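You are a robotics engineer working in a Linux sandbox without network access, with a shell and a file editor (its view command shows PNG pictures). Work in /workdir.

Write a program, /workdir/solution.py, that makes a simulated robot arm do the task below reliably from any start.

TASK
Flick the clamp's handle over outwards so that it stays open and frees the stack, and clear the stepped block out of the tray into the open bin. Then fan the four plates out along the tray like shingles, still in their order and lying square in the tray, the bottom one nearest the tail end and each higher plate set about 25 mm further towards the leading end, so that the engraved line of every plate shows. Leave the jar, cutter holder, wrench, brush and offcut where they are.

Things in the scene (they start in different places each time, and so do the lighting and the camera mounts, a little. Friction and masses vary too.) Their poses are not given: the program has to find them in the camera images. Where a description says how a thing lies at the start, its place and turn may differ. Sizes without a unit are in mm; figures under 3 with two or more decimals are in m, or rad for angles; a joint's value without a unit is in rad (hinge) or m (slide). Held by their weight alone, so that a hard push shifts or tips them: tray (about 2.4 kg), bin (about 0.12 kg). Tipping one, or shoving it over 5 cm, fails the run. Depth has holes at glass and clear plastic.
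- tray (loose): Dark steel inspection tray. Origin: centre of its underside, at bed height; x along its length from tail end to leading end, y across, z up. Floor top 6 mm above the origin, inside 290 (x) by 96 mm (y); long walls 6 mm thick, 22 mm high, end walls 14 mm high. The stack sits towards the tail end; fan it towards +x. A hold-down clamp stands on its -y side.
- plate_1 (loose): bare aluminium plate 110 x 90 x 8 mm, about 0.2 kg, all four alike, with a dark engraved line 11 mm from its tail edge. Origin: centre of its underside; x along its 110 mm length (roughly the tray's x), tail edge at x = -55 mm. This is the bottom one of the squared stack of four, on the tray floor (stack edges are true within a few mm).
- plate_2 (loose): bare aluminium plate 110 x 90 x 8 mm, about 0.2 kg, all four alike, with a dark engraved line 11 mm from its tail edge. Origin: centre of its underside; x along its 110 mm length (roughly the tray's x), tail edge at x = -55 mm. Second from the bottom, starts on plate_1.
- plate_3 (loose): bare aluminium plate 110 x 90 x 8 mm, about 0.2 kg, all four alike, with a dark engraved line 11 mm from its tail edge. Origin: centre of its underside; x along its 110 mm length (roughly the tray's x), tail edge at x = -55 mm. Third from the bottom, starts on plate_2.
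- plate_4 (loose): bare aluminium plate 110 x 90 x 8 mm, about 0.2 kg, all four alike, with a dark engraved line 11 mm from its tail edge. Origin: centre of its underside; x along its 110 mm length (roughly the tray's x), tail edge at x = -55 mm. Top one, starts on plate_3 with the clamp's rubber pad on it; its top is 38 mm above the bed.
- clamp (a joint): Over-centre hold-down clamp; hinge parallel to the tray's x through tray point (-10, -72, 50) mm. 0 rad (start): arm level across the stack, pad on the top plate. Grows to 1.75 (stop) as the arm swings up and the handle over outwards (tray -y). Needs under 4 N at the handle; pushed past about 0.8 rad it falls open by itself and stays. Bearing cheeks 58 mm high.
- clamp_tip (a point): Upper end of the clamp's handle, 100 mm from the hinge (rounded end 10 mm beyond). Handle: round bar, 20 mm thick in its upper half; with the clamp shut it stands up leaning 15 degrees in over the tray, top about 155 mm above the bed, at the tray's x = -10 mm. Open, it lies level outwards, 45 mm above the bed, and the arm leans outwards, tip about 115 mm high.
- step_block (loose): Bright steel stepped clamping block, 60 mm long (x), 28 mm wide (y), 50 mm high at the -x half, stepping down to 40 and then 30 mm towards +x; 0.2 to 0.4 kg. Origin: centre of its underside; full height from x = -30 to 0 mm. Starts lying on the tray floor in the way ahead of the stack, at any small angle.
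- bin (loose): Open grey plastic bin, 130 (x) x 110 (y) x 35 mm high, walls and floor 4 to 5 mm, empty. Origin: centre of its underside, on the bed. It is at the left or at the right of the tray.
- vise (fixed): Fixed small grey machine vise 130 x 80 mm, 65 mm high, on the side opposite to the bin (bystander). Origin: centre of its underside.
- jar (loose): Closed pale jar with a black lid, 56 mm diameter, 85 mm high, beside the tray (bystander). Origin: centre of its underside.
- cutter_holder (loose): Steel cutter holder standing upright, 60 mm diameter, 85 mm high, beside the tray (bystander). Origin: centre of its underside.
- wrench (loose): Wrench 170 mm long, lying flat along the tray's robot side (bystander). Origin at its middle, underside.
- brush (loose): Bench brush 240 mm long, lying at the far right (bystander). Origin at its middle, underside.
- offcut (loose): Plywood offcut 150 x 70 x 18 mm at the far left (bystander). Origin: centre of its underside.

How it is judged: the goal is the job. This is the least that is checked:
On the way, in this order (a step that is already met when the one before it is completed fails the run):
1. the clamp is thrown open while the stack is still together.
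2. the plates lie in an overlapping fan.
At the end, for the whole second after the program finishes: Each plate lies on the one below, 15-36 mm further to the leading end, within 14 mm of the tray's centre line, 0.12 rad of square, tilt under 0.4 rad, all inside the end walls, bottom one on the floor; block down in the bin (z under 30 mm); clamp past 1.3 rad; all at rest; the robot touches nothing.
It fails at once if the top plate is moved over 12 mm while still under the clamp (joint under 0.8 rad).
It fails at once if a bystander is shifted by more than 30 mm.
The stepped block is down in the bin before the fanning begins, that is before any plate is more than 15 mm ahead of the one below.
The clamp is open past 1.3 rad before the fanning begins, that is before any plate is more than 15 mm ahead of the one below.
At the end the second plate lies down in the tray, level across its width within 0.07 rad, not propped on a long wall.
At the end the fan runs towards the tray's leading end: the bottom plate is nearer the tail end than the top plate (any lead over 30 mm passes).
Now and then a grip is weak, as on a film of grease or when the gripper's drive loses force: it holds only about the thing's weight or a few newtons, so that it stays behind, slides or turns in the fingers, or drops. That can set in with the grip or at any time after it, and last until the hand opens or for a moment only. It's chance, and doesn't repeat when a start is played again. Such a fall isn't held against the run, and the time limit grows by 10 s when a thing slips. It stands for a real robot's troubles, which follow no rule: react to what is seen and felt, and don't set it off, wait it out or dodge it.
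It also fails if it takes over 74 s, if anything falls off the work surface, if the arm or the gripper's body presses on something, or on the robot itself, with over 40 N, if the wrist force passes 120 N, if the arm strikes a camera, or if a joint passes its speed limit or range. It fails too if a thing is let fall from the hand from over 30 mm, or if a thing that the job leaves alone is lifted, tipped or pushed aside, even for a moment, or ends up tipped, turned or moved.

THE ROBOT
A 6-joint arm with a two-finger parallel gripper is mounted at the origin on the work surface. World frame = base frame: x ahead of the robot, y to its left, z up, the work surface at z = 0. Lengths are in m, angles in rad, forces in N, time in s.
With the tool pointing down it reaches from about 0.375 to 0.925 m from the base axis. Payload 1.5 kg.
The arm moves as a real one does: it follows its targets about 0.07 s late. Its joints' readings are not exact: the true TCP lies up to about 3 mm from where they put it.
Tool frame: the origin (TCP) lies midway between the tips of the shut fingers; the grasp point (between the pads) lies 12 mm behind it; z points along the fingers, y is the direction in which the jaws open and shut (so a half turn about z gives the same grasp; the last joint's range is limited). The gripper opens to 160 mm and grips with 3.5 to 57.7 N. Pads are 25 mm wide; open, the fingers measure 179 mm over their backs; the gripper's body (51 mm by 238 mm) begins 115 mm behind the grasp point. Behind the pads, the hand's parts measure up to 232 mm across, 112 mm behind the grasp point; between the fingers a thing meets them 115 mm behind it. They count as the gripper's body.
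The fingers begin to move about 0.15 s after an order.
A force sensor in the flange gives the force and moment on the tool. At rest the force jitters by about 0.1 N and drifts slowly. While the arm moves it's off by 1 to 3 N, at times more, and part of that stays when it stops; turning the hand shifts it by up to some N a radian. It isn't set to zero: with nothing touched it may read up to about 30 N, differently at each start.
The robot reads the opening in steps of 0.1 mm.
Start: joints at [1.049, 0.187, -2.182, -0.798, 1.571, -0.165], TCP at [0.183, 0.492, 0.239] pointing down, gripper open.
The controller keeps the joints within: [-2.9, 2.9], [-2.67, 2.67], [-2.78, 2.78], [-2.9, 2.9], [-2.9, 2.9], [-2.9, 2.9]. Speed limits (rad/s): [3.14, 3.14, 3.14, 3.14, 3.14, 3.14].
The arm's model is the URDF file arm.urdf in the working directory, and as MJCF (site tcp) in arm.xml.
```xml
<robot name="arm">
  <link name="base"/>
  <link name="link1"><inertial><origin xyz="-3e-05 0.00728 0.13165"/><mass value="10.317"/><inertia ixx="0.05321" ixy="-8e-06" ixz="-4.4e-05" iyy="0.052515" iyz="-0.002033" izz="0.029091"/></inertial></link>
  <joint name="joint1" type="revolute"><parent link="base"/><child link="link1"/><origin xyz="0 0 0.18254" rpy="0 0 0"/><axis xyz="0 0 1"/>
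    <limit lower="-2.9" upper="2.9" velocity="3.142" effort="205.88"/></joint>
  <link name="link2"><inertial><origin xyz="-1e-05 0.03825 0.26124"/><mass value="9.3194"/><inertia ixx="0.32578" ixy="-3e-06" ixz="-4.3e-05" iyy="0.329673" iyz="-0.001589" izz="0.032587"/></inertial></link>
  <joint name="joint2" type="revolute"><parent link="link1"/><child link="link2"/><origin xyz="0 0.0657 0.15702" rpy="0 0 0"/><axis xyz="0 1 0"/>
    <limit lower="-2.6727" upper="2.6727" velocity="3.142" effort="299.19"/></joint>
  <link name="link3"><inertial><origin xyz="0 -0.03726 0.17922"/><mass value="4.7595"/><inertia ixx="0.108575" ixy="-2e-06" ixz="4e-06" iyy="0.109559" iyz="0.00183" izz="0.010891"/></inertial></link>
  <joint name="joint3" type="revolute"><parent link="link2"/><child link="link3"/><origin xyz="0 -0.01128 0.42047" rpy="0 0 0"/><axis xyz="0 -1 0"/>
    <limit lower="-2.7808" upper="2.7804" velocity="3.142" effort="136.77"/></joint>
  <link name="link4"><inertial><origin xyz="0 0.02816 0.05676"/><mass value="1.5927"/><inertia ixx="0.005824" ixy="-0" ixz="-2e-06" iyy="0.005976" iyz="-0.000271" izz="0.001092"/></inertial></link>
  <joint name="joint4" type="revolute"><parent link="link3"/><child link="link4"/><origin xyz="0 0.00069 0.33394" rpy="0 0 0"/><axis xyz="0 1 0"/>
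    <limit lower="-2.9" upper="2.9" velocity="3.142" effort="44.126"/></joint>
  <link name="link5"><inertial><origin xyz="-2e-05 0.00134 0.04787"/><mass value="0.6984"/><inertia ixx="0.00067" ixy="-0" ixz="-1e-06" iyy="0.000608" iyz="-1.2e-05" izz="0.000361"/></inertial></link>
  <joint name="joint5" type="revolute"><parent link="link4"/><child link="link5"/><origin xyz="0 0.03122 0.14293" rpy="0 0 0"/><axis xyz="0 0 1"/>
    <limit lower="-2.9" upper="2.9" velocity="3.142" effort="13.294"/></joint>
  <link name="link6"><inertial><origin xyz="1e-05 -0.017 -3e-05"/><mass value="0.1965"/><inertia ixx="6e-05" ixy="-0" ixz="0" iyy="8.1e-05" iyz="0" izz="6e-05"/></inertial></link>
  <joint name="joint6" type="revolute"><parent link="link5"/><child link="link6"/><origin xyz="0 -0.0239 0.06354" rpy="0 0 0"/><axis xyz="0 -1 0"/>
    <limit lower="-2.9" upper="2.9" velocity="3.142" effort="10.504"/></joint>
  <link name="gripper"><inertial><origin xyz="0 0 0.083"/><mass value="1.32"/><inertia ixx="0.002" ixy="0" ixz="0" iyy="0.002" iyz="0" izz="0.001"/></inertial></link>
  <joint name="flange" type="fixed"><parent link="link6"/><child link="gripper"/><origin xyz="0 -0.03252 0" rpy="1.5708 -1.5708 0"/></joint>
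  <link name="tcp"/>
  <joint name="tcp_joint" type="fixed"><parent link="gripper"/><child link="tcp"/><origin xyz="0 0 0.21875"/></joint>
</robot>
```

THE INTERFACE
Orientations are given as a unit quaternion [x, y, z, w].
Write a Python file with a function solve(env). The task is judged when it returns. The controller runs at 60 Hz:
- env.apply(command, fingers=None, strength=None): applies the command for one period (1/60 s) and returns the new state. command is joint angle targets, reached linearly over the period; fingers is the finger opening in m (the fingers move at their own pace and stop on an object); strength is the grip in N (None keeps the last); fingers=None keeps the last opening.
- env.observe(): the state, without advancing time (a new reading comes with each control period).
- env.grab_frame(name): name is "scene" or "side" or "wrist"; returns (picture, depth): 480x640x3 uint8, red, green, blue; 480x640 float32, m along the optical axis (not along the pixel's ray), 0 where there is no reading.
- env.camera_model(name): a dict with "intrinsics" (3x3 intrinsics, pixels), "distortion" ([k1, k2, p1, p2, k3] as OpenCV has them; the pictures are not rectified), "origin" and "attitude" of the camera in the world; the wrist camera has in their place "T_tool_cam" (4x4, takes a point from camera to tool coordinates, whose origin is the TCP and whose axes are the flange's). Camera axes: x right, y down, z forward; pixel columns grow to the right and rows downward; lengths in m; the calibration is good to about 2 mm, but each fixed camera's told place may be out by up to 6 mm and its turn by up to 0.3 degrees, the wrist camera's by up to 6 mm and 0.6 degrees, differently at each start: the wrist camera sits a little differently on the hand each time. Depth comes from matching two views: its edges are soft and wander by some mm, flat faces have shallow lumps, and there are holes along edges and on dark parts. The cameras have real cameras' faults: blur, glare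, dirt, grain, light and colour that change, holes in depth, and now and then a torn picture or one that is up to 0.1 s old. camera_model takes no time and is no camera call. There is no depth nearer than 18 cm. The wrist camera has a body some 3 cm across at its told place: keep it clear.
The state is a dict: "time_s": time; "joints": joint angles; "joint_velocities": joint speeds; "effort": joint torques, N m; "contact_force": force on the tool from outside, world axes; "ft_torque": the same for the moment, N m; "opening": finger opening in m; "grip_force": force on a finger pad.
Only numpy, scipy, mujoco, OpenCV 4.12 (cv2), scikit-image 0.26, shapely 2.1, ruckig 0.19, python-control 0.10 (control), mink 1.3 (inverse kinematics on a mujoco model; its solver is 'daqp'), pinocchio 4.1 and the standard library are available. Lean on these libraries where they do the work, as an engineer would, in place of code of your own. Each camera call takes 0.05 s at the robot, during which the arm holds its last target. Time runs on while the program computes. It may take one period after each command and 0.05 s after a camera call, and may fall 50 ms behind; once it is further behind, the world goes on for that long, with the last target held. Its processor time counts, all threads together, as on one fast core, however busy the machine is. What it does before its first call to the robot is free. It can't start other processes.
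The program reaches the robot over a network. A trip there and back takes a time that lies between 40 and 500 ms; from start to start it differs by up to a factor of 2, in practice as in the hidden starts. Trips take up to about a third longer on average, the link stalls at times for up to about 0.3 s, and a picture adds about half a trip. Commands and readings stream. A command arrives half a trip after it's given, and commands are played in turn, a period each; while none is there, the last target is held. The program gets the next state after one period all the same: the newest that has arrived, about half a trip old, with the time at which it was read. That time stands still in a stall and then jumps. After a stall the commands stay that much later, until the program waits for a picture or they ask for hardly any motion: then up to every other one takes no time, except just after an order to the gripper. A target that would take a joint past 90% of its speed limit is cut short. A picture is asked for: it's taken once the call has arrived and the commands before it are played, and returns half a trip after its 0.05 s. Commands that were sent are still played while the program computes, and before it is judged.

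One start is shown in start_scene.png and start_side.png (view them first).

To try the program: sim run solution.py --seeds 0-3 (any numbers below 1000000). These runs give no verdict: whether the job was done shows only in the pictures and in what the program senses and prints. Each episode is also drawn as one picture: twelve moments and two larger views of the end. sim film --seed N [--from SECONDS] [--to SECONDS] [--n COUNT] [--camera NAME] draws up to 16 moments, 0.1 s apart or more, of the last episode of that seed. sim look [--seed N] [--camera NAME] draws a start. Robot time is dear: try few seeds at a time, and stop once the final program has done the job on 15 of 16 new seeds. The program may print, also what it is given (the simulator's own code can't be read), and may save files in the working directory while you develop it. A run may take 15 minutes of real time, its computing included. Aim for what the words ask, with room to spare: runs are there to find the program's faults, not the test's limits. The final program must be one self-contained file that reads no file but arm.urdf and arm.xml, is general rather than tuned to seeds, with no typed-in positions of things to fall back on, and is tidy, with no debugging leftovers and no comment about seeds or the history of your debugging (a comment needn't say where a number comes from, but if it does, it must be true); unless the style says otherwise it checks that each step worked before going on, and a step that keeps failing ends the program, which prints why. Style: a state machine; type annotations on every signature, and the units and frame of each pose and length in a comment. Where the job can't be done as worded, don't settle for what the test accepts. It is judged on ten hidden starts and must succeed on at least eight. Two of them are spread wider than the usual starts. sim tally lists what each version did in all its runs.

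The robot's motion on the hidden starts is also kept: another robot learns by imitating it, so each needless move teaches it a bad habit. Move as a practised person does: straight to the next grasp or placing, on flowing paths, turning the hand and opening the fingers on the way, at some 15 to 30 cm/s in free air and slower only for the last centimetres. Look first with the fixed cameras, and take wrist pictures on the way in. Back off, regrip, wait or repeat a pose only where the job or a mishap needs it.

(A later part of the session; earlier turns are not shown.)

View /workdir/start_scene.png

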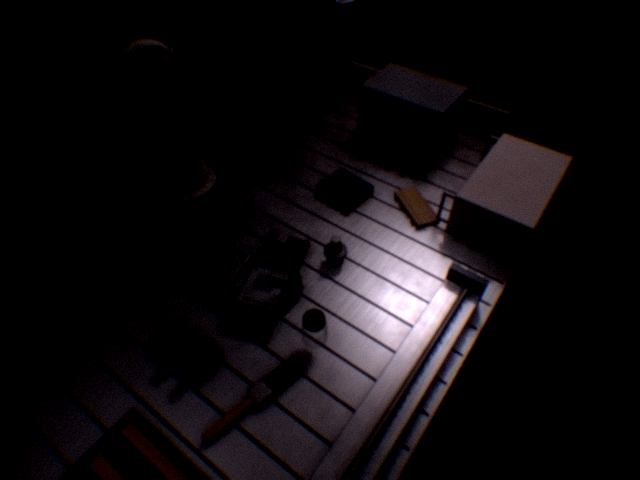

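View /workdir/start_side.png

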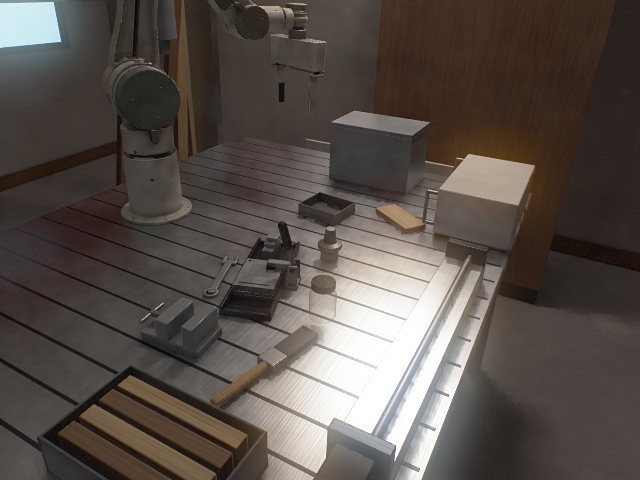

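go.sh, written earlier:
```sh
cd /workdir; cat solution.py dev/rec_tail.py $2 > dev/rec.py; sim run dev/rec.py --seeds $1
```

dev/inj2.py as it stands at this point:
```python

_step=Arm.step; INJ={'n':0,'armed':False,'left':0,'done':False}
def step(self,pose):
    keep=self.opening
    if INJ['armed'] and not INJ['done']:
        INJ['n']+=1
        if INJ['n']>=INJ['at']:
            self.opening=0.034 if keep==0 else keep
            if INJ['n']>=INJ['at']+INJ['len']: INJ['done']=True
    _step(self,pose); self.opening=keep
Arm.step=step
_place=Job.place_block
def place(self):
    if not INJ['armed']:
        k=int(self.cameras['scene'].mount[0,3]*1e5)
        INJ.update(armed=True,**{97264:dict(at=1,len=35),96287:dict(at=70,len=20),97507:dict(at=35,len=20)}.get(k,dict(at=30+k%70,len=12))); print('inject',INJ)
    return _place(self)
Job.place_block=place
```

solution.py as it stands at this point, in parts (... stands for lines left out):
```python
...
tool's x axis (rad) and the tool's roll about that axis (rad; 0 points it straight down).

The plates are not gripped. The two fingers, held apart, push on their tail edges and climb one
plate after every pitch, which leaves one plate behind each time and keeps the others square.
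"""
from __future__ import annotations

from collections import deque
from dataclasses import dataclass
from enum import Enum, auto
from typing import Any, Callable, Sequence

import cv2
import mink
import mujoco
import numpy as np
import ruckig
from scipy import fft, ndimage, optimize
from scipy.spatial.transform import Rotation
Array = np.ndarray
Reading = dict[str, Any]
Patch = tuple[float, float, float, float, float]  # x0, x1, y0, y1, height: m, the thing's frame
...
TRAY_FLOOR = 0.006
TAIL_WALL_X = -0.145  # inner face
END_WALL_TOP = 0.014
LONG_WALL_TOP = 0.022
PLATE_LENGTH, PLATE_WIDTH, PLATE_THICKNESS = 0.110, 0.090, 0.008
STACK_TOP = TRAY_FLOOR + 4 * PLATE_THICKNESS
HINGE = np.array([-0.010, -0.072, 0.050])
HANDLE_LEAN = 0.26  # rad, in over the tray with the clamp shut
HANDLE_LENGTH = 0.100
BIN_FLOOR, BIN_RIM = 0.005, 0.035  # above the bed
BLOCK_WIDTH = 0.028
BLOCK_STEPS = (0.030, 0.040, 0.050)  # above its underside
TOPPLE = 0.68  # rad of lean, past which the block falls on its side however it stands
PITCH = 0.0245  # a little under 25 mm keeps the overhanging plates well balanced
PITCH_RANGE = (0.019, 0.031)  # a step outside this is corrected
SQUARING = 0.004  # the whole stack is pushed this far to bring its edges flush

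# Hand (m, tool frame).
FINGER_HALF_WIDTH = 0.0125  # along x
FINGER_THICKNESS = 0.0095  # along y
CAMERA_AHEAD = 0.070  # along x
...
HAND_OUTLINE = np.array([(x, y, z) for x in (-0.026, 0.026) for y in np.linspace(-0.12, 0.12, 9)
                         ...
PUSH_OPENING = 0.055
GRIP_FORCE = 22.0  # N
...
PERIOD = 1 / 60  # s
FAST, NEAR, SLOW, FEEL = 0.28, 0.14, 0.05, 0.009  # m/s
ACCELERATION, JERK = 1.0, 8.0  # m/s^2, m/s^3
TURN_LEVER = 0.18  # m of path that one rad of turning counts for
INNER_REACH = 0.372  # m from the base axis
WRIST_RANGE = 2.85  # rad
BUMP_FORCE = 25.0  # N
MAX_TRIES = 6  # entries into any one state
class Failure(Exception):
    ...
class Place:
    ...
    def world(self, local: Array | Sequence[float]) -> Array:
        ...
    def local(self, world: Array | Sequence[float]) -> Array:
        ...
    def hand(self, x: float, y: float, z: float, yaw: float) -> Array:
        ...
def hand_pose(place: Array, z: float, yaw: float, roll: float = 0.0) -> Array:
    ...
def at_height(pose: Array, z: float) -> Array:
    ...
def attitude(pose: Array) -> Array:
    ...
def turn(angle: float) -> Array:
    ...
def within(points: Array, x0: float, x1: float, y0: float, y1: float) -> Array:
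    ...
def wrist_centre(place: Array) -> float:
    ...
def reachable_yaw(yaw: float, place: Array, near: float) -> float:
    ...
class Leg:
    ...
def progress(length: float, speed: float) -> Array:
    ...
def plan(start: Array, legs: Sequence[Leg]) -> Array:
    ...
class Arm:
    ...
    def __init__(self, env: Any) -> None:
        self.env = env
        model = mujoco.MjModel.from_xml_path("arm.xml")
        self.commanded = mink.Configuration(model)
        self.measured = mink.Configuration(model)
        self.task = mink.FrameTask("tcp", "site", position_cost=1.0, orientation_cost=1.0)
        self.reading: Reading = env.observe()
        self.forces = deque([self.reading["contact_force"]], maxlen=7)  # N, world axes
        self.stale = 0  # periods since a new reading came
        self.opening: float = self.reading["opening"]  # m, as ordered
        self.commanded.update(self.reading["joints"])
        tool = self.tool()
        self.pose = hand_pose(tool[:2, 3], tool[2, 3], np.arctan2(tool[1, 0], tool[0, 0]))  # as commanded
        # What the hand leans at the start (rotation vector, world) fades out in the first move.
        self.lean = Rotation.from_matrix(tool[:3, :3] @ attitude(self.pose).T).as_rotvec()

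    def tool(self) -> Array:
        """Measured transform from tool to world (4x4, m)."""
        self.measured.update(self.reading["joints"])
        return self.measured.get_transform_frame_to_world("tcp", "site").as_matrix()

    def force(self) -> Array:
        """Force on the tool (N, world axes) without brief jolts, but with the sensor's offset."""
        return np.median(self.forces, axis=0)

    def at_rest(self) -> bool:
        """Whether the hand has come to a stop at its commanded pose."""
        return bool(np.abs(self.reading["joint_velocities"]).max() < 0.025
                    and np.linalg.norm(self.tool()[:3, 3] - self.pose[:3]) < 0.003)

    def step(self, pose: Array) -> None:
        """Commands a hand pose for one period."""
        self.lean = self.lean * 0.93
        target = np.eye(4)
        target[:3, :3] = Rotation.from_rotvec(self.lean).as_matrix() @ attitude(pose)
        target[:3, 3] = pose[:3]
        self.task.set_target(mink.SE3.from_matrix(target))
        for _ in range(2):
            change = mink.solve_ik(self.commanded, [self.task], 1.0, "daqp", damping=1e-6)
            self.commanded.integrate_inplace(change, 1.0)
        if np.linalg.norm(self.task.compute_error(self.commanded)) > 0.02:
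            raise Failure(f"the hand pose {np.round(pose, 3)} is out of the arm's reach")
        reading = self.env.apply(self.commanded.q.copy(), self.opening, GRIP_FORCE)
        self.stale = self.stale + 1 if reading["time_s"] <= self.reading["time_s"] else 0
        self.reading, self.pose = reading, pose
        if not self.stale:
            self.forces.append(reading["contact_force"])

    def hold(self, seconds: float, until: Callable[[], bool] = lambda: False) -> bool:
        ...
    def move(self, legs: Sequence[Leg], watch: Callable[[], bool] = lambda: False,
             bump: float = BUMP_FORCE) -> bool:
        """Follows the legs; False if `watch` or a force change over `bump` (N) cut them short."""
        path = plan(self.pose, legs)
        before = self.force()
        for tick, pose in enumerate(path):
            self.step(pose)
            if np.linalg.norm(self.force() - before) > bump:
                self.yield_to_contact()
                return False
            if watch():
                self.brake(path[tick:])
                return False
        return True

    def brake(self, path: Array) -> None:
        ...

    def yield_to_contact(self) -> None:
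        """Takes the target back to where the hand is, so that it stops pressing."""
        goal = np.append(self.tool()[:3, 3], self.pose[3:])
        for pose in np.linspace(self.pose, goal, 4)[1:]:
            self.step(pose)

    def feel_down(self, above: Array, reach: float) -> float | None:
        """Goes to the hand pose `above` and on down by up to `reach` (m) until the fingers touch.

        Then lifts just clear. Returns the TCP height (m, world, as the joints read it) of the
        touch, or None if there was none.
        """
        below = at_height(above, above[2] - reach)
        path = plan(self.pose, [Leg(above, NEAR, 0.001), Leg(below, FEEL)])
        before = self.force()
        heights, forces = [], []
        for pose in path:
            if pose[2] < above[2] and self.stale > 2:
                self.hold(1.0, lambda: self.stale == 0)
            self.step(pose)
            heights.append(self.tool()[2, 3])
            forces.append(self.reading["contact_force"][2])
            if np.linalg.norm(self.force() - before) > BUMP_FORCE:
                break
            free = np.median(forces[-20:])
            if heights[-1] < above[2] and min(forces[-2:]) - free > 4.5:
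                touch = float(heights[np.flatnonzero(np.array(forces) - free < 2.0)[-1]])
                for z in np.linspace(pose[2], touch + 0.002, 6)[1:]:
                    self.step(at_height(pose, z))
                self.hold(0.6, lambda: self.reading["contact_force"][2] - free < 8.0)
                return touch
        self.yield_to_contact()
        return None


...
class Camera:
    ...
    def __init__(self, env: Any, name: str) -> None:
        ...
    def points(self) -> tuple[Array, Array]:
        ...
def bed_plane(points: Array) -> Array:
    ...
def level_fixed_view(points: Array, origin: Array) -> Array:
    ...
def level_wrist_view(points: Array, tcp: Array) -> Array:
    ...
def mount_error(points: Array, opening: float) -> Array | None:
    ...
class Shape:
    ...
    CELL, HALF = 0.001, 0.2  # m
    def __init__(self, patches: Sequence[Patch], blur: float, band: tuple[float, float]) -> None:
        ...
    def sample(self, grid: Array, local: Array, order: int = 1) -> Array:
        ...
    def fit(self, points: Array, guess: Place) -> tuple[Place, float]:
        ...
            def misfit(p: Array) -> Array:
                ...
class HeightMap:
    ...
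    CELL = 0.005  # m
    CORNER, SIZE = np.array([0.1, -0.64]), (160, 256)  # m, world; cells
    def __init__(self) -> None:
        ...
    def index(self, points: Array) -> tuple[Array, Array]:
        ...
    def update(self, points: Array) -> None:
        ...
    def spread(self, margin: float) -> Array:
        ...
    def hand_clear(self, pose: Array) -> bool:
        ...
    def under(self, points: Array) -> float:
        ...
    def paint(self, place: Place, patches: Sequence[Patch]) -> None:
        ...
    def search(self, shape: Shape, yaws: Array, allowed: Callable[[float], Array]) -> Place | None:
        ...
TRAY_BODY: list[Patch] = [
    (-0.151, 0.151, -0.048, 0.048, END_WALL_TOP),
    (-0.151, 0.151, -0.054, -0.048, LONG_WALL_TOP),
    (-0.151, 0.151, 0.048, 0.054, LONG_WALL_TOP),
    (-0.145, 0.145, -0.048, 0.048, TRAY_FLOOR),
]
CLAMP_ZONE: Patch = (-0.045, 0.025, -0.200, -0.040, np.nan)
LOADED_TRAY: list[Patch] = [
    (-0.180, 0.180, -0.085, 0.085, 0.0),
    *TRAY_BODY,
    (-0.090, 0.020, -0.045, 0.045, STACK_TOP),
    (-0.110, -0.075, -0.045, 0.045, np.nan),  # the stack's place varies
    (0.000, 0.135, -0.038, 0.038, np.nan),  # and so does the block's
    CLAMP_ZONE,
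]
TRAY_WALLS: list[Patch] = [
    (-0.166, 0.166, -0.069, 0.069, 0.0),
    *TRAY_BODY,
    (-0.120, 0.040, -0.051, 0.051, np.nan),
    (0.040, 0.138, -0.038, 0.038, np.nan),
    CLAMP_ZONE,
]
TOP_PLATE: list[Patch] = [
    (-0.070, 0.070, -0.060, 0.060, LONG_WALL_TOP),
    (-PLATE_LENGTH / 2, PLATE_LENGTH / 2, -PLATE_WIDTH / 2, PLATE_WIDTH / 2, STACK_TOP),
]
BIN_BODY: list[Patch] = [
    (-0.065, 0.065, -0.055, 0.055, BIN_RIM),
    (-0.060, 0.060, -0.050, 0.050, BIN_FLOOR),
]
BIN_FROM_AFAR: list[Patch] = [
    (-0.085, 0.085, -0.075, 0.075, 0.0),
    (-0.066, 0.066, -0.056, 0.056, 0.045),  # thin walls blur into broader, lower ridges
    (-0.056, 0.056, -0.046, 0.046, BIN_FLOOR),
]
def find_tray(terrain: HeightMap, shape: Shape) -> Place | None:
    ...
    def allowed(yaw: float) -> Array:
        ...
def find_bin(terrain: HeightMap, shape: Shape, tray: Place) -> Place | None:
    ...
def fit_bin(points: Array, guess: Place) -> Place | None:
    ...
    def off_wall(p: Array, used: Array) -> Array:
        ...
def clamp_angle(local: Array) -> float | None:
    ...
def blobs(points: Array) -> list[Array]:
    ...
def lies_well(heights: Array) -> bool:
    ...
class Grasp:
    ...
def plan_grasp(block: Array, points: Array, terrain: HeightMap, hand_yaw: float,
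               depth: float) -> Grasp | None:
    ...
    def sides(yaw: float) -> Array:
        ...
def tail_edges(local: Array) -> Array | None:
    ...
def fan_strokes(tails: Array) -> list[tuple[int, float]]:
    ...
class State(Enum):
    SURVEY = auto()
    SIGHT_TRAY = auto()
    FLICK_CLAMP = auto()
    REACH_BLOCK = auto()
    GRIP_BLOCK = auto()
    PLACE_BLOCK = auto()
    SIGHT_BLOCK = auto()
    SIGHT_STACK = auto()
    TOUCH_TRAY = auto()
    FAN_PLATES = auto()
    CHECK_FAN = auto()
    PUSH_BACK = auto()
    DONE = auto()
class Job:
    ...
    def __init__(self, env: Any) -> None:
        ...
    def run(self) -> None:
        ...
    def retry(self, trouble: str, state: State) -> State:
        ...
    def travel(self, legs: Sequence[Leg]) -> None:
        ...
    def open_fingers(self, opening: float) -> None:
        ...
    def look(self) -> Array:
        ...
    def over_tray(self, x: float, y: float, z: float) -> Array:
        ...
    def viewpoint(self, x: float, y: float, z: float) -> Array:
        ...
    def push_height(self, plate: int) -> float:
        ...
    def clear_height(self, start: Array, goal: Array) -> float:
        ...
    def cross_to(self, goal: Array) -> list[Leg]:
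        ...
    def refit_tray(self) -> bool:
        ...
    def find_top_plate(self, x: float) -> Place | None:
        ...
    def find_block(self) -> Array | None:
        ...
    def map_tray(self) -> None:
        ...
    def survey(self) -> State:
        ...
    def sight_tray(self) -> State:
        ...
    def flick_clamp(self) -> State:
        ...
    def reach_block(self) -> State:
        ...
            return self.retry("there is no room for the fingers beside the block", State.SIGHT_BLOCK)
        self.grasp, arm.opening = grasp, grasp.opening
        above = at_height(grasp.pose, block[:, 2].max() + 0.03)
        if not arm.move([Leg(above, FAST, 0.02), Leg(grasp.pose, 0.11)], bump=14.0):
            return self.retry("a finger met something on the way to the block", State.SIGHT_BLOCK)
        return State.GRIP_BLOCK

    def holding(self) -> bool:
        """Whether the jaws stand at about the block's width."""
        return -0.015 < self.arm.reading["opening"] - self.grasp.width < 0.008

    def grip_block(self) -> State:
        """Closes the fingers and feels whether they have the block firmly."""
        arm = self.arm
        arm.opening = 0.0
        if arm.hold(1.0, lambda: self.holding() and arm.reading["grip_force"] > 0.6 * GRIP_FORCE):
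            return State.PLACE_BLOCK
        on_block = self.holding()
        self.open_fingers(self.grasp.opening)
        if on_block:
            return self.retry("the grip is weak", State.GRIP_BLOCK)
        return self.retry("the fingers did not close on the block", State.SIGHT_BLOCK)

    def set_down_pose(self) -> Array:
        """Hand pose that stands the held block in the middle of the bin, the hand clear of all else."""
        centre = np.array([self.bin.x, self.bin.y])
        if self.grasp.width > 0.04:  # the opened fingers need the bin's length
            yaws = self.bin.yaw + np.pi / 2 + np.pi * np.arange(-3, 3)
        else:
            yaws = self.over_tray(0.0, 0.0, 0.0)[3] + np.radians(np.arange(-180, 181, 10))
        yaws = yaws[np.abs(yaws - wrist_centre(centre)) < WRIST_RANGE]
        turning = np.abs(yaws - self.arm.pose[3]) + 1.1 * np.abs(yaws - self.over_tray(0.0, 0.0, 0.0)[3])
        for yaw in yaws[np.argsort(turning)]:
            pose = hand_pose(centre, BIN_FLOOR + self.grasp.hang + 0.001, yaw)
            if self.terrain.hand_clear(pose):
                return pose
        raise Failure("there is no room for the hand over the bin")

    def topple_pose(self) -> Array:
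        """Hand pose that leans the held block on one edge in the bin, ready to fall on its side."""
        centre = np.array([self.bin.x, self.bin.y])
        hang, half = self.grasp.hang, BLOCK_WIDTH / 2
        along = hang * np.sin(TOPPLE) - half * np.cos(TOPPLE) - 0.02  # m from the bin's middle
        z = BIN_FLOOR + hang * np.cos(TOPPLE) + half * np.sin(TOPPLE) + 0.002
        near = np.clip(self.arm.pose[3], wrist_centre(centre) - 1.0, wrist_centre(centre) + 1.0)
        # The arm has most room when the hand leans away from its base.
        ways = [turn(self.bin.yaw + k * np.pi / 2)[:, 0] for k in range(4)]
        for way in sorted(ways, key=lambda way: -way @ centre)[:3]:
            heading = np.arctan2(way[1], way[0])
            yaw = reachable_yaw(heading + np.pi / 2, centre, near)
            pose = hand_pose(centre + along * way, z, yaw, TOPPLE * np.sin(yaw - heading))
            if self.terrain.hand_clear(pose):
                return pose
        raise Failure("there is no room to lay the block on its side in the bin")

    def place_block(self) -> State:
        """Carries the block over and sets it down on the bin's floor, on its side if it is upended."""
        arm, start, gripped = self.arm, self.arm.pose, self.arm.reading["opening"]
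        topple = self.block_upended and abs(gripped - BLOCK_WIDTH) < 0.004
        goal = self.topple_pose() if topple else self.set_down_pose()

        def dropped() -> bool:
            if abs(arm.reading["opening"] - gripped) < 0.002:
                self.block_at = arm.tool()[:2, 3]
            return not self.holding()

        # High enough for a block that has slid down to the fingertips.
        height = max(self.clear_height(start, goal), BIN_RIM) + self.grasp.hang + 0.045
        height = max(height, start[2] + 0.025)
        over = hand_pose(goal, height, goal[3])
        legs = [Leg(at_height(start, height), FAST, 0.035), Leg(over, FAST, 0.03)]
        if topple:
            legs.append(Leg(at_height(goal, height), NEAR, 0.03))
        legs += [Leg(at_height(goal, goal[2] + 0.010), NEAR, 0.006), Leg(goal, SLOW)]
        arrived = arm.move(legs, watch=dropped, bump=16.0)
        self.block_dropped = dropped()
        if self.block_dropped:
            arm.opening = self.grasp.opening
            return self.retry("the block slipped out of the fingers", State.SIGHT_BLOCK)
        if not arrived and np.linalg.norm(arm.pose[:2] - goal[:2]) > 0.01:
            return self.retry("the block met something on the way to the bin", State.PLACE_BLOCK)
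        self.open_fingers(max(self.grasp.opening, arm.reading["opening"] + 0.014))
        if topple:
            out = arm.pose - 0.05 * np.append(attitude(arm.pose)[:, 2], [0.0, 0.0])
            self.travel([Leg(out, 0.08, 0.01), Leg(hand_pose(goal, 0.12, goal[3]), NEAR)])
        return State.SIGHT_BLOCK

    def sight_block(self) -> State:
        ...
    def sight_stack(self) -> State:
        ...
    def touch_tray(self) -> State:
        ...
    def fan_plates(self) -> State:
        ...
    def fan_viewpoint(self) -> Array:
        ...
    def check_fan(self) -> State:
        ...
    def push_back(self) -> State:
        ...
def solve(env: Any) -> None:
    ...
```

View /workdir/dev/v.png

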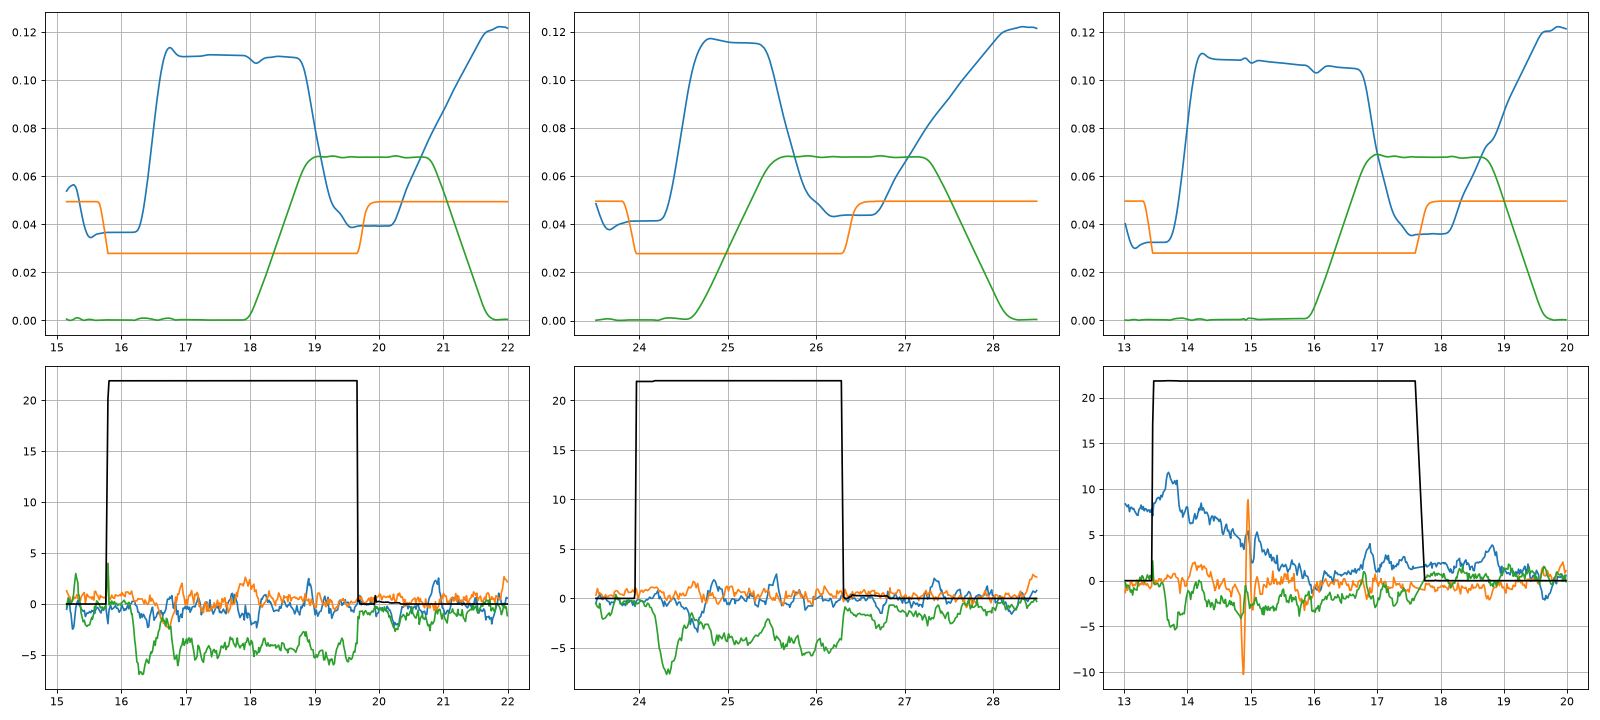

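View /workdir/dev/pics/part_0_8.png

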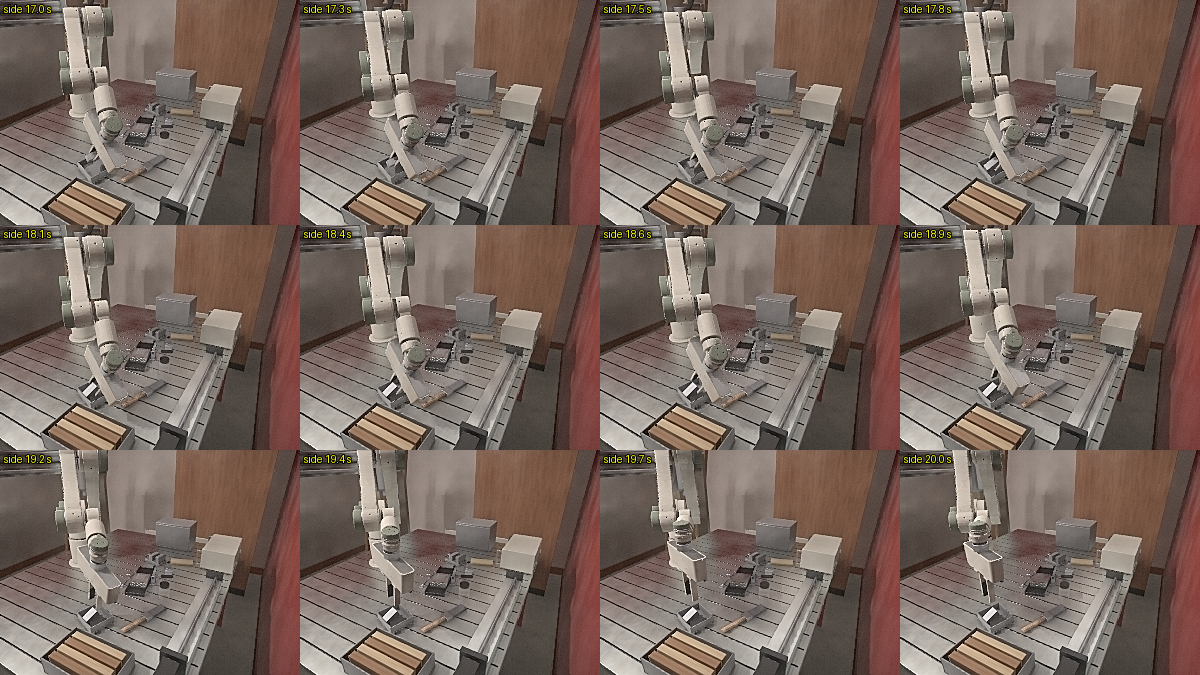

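```bash
cd /workdir; python - <<'E'
s=open('solution.py').read()
def rep(a,b):
    global s
    assert s.count(a)==1,(s.count(a),a)
    s=s.replace(a,b)
def between(a,b,new):
    global s
    i=s.index(a); j=s.index(b,i); s=s[:i]+new+s[j:]
rep('TOPPLE = 0.68  # rad of lean, past which the block falls on its side however it stands','TOPPLE_LEANS = (0.78, 0.66)  # rad; at these the block falls on its side however it stands')
rep('''        self.stale = 0  # periods''','''        self.free_force = np.array(self.forces[0])  # N, world axes: what is read without contact
        self.stale = 0  # periods''')
between('    def force(self)','    def at_rest','''    def contact(self) -> Array:
        """Force of a contact on the tool (N, world axes), without brief jolts and slow drift."""
        return np.median(self.forces, axis=0) - self.free_force

''')
rep('''            self.forces.append(reading["contact_force"])
''','''            self.forces.append(reading["contact_force"])
            self.free_force += np.clip(self.contact(), -0.08, 0.08)
''')
between('        """Follows the legs; False if','    def feel_down','''        """Follows the legs; False if `watch` or a resistance over `bump` (N) cut them short."""
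        path = plan(self.pose, legs)
        for tick, pose in enumerate(path):
            way = pose[:3] - self.pose[:3]
            self.step(pose)
            if -self.contact() @ way > bump * np.linalg.norm(way) + 1e-6:
                self.yield_to_contact()
                return False
            if watch():
                self.brake(path[tick:], float(np.linalg.norm(way)) / PERIOD)
                return False
        return True

    def brake(self, path: Array, speed: float) -> None:
        """Slows from a speed (m/s) to a stop along the rest of a path of hand poses."""
        periods = round(speed / (1.5 * ACCELERATION) / PERIOD)
        for tick in np.cumsum(np.linspace(1.0, 0.0, periods + 2)[1:-1]):
            self.step(np.array([np.interp(tick, np.arange(len(path)), axis) for axis in path.T]))

    def yield_to_contact(self) -> None:
        """Takes the target back to where the hand is, so that it stops pressing."""
        goal = np.append(self.tool()[:3, 3], self.pose[3:])
        periods = 3 + round(np.linalg.norm(goal - self.pose) / FAST / PERIOD)
        for pose in np.linspace(self.pose, goal, periods + 1)[1:]:
            self.step(pose)

''')
rep('''        before = self.force()
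        heights''','''        heights''')
rep('if np.linalg.norm(self.force() - before) > BUMP_FORCE:','if self.contact()[2] > BUMP_FORCE:')
between('        along = hang * np.sin','    def place_block','''        near = np.clip(self.arm.pose[3], wrist_centre(centre) - 1.0, wrist_centre(centre) + 1.0)
        # The arm has most room when the hand leans away from its base.
        ways = [turn(self.bin.yaw + k * np.pi / 2)[:, 0] for k in range(4)]
        ways = sorted(ways, key=lambda way: -way @ centre)[:3]
        for lean, way in itertools.product(TOPPLE_LEANS, ways):
            along = hang * np.sin(lean) - half * np.cos(lean) - 0.015  # m from the bin's middle
            z = BIN_FLOOR + hang * np.cos(lean) + half * np.sin(lean) + 0.002
            heading = np.arctan2(way[1], way[0])
            yaw = reachable_yaw(heading + np.pi / 2, centre, near)
            pose = hand_pose(centre + along * way, z, yaw, lean * np.sin(yaw - heading))
            if self.terrain.hand_clear(at_height(pose, z - 0.006)):
                return pose
        raise Failure("there is no room to lay the block on its side in the bin")

''')
rep('from collections import deque','import itertools\nfrom collections import deque')
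between('        def dropped() -> bool:','        # High enough','''        def slipped() -> bool:
            closed = gripped - arm.reading["opening"]
            if abs(closed) < 0.002:
                self.block_at = arm.tool()[:2, 3]
            return closed > 0.004

''')
between('        arrived = arm.move(legs, watch=dropped','        if topple:\n            out','''        arrived = arm.move(legs, watch=slipped, bump=16.0)
        if arrived and topple:
            arm.move([Leg(at_height(goal, goal[2] - 0.008), 2 * FEEL)], bump=3.0)
        self.block_dropped = slipped() and arm.hold(0.4, lambda: arm.reading["opening"] < 0.02)
        if self.block_dropped:
            arm.opening = self.grasp.opening
            return self.retry("the block slipped out of the fingers", State.SIGHT_BLOCK)
        if not arrived and (slipped() or np.linalg.norm(arm.pose[:2] - goal[:2]) > 0.01):
            return self.retry("the block shifted or met something on the way", State.PLACE_BLOCK)
        self.open_fingers(max(self.grasp.opening, arm.reading["opening"] + 0.014))
''')
between('    def holding(self)','    def set_down_pose','''    def grip_block(self) -> State:
        """Closes the fingers and feels whether they have the block firmly."""
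        arm = self.arm

        def on_block() -> bool:
            return arm.reading["opening"] > BLOCK_WIDTH - 0.004

        arm.opening = 0.0
        if arm.hold(1.0, lambda: on_block() and arm.reading["grip_force"] > 0.6 * GRIP_FORCE):
            return State.PLACE_BLOCK
        weak = on_block()
        self.open_fingers(self.grasp.opening)
        if weak:
            return self.retry("the grip is weak", State.GRIP_BLOCK)
        return self.retry("the fingers did not close on the block", State.SIGHT_BLOCK)

''')
rep('''self.arm.set_down''','') if False else None
open('solution.py','w').write(s)
E
sed -i 's/self.opening=0.034 if keep==0/self.opening=0.031 if keep==0/' dev/inj2.py
bash dev/go.sh 3,8,10,12,13 dev/inj2.py | cut -c1-150
```

```text
seed 3: ran (32.94 s, 0.85 s of it while the program computed)
  peaks (forces smoothed over 0.04 s; joint_speed as a share of its limit): {'wrist_N': 24.21, 'joint_speed': 0.4}
  printed:
      0.1 s  SURVEY
      0.1 s  SIGHT_TRAY
      3.7 s  FLICK_CLAMP
      6.5 s  REACH_BLOCK
      8.0 s  GRIP_BLOCK
      8.4 s  PLACE_BLOCK
    inject {'n': 0, 'armed': True, 'left': 0, 'done': False, 'at': 35, 'len': 20}
             the block slipped out of the fingers
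      9.9 s  SIGHT_BLOCK
             the block is not to be seen
     11.2 s  SIGHT_BLOCK
             the block needs a closer look
     12.4 s  SIGHT_BLOCK
             the block is not in the bin
     13.8 s  REACH_BLOCK
     14.9 s  GRIP_BLOCK
     15.6 s  PLACE_BLOCK
     22.1 s  SIGHT_BLOCK
     22.9 s  SIGHT_STACK
     25.5 s  TOUCH_TRAY
     27.2 s  FAN_PLATES
     31.2 s  CHECK_FAN
             steps [25.  25.9 23.8] mm, top plate 1.7 mm aside and 0.001 rad askew
    Done: the clamp is open, the block is in the bin and the plates are fanned.
    data/r_97507.pkl {'grasp': {'pose': array([ 0.48519049, -0.03004029,  0.0358691 ,  1.75257914,  0.        ]), 'width': np.float64(0.02783171356015
seed 8: ran (30.74 s, 0.78 s of it while the program computed)
  peaks (forces smoothed over 0.04 s; joint_speed as a share of its limit): {'wrist_N': 20.17, 'joint_speed': 0.53}
  printed:
      0.1 s  SURVEY
      0.1 s  SIGHT_TRAY
      3.7 s  FLICK_CLAMP
      6.5 s  REACH_BLOCK
      8.0 s  GRIP_BLOCK
      8.4 s  PLACE_BLOCK
    inject {'n': 0, 'armed': True, 'left': 0, 'done': False, 'at': 34, 'len': 12}
             the block slipped out of the fingers
      9.7 s  SIGHT_BLOCK
             the block needs a closer look
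     10.5 s  SIGHT_BLOCK
             the block is not in the bin
     11.7 s  REACH_BLOCK
     13.2 s  GRIP_BLOCK
     13.6 s  PLACE_BLOCK
     20.5 s  SIGHT_BLOCK
     21.5 s  SIGHT_STACK
     23.2 s  TOUCH_TRAY
     25.0 s  FAN_PLATES
     28.9 s  CHECK_FAN
             steps [24.1 25.1 24. ] mm, top plate 1.1 mm aside and -0.005 rad askew
    Done: the clamp is open, the block is in the bin and the plates are fanned.
    data/r_98984.pkl {'grasp': {'pose': array([0.44915596, 0.05555787, 0.03160954, 2.45640744, 0.        ]), 'width': np.float64(0.02777342326791183),
seed 10: ran (25.45 s, 0.53 s of it while the program computed)
  peaks (forces smoothed over 0.04 s; joint_speed as a share of its limit): {'wrist_N': 21.44, 'joint_speed': 0.4}
  printed:
      0.0 s  SURVEY
      0.0 s  SIGHT_TRAY
      3.2 s  FLICK_CLAMP
      6.2 s  REACH_BLOCK
      7.8 s  GRIP_BLOCK
      8.2 s  PLACE_BLOCK
    inject {'n': 0, 'armed': True, 'left': 0, 'done': False, 'at': 99, 'len': 12}
             the block slipped out of the fingers
      8.8 s  SIGHT_BLOCK
             the block is not in the bin
     10.1 s  REACH_BLOCK
     11.5 s  GRIP_BLOCK
     11.9 s  PLACE_BLOCK
     15.2 s  SIGHT_BLOCK
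     16.6 s  SIGHT_STACK
     18.1 s  TOUCH_TRAY
     19.8 s  FAN_PLATES
     23.7 s  CHECK_FAN
             steps [25.5 23.5 24.4] mm, top plate 0.9 mm aside and 0.012 rad askew
    Done: the clamp is open, the block is in the bin and the plates are fanned.
    data/r_95969.pkl {'grasp': {'pose': array([0.5308012 , 0.11396199, 0.018519  , 1.92680021, 0.        ]), 'width': np.float64(0.027721650887944656)
seed 12: ran (28.67 s, 0.76 s of it while the program computed)
  peaks (forces smoothed over 0.04 s; joint_speed as a share of its limit): {'wrist_N': 23.06, 'joint_speed': 0.63}
  printed:
      0.1 s  SURVEY
      0.1 s  SIGHT_TRAY
      3.1 s  FLICK_CLAMP
      5.8 s  REACH_BLOCK
      7.3 s  GRIP_BLOCK
      7.7 s  PLACE_BLOCK
    inject {'n': 0, 'armed': True, 'left': 0, 'done': False, 'at': 84, 'len': 12}
             the block slipped out of the fingers
      9.8 s  SIGHT_BLOCK
             the block does not lie down in the bin
     11.0 s  REACH_BLOCK
     12.5 s  GRIP_BLOCK
     12.9 s  PLACE_BLOCK
     18.8 s  SIGHT_BLOCK
     19.5 s  SIGHT_STACK
     21.3 s  TOUCH_TRAY
     23.0 s  FAN_PLATES
     26.9 s  CHECK_FAN
             steps [24.8 25.7 23.5] mm, top plate 1.7 mm aside and -0.000 rad askew
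    Done: the clamp is open, the block is in the bin and the plates are fanned.
    data/r_96304.pkl {'grasp': {'pose': array([0.28398354, 0.34487618, 0.0408179 , 0.48247897, 0.        ]), 'width': np.float64(0.028761772706442333)
seed 13: ran (29.4 s, 0.78 s of it while the program computed)
  peaks (forces smoothed over 0.04 s; joint_speed as a share of its limit): {'wrist_N': 25.57, 'joint_speed': 0.54}
  printed:
      0.1 s  SURVEY
      0.1 s  SIGHT_TRAY
      3.8 s  FLICK_CLAMP
      6.6 s  REACH_BLOCK
      8.1 s  GRIP_BLOCK
      8.6 s  PLACE_BLOCK
    inject {'n': 0, 'armed': True, 'left': 0, 'done': False, 'at': 30, 'len': 12}
             the block slipped out of the fingers
      9.9 s  SIGHT_BLOCK
             the block needs a closer look
     11.3 s  SIGHT_BLOCK
             the block is not in the bin
     12.3 s  REACH_BLOCK
     14.1 s  GRIP_BLOCK
     14.6 s  PLACE_BLOCK
     17.7 s  SIGHT_BLOCK
     19.1 s  SIGHT_STACK
     21.4 s  TOUCH_TRAY
     23.6 s  FAN_PLATES
     27.5 s  CHECK_FAN
             steps [25.1 25.  24.7] mm, top plate 1.5 mm aside and 0.005 rad askew
    Done: the clamp is open, the block is in the bin and the plates are fanned.
    data/r_98070.pkl {'grasp': {'pose': array([ 0.54152797, -0.00226444,  0.015     ,  0.11770077,  0.        ]), 'width': np.float64(0.05794250470151
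seed 3 drawn, picture: /workdir/pics/film_31_3.png
seed 8 drawn, picture: /workdir/pics/film_31_8.png
seed 10 drawn, picture: /workdir/pics/film_31_10.png
seed 12 drawn, picture: /workdir/pics/film_31_12.png
seed 13 drawn, picture: /workdir/pics/film_31_13.png
5 run
```

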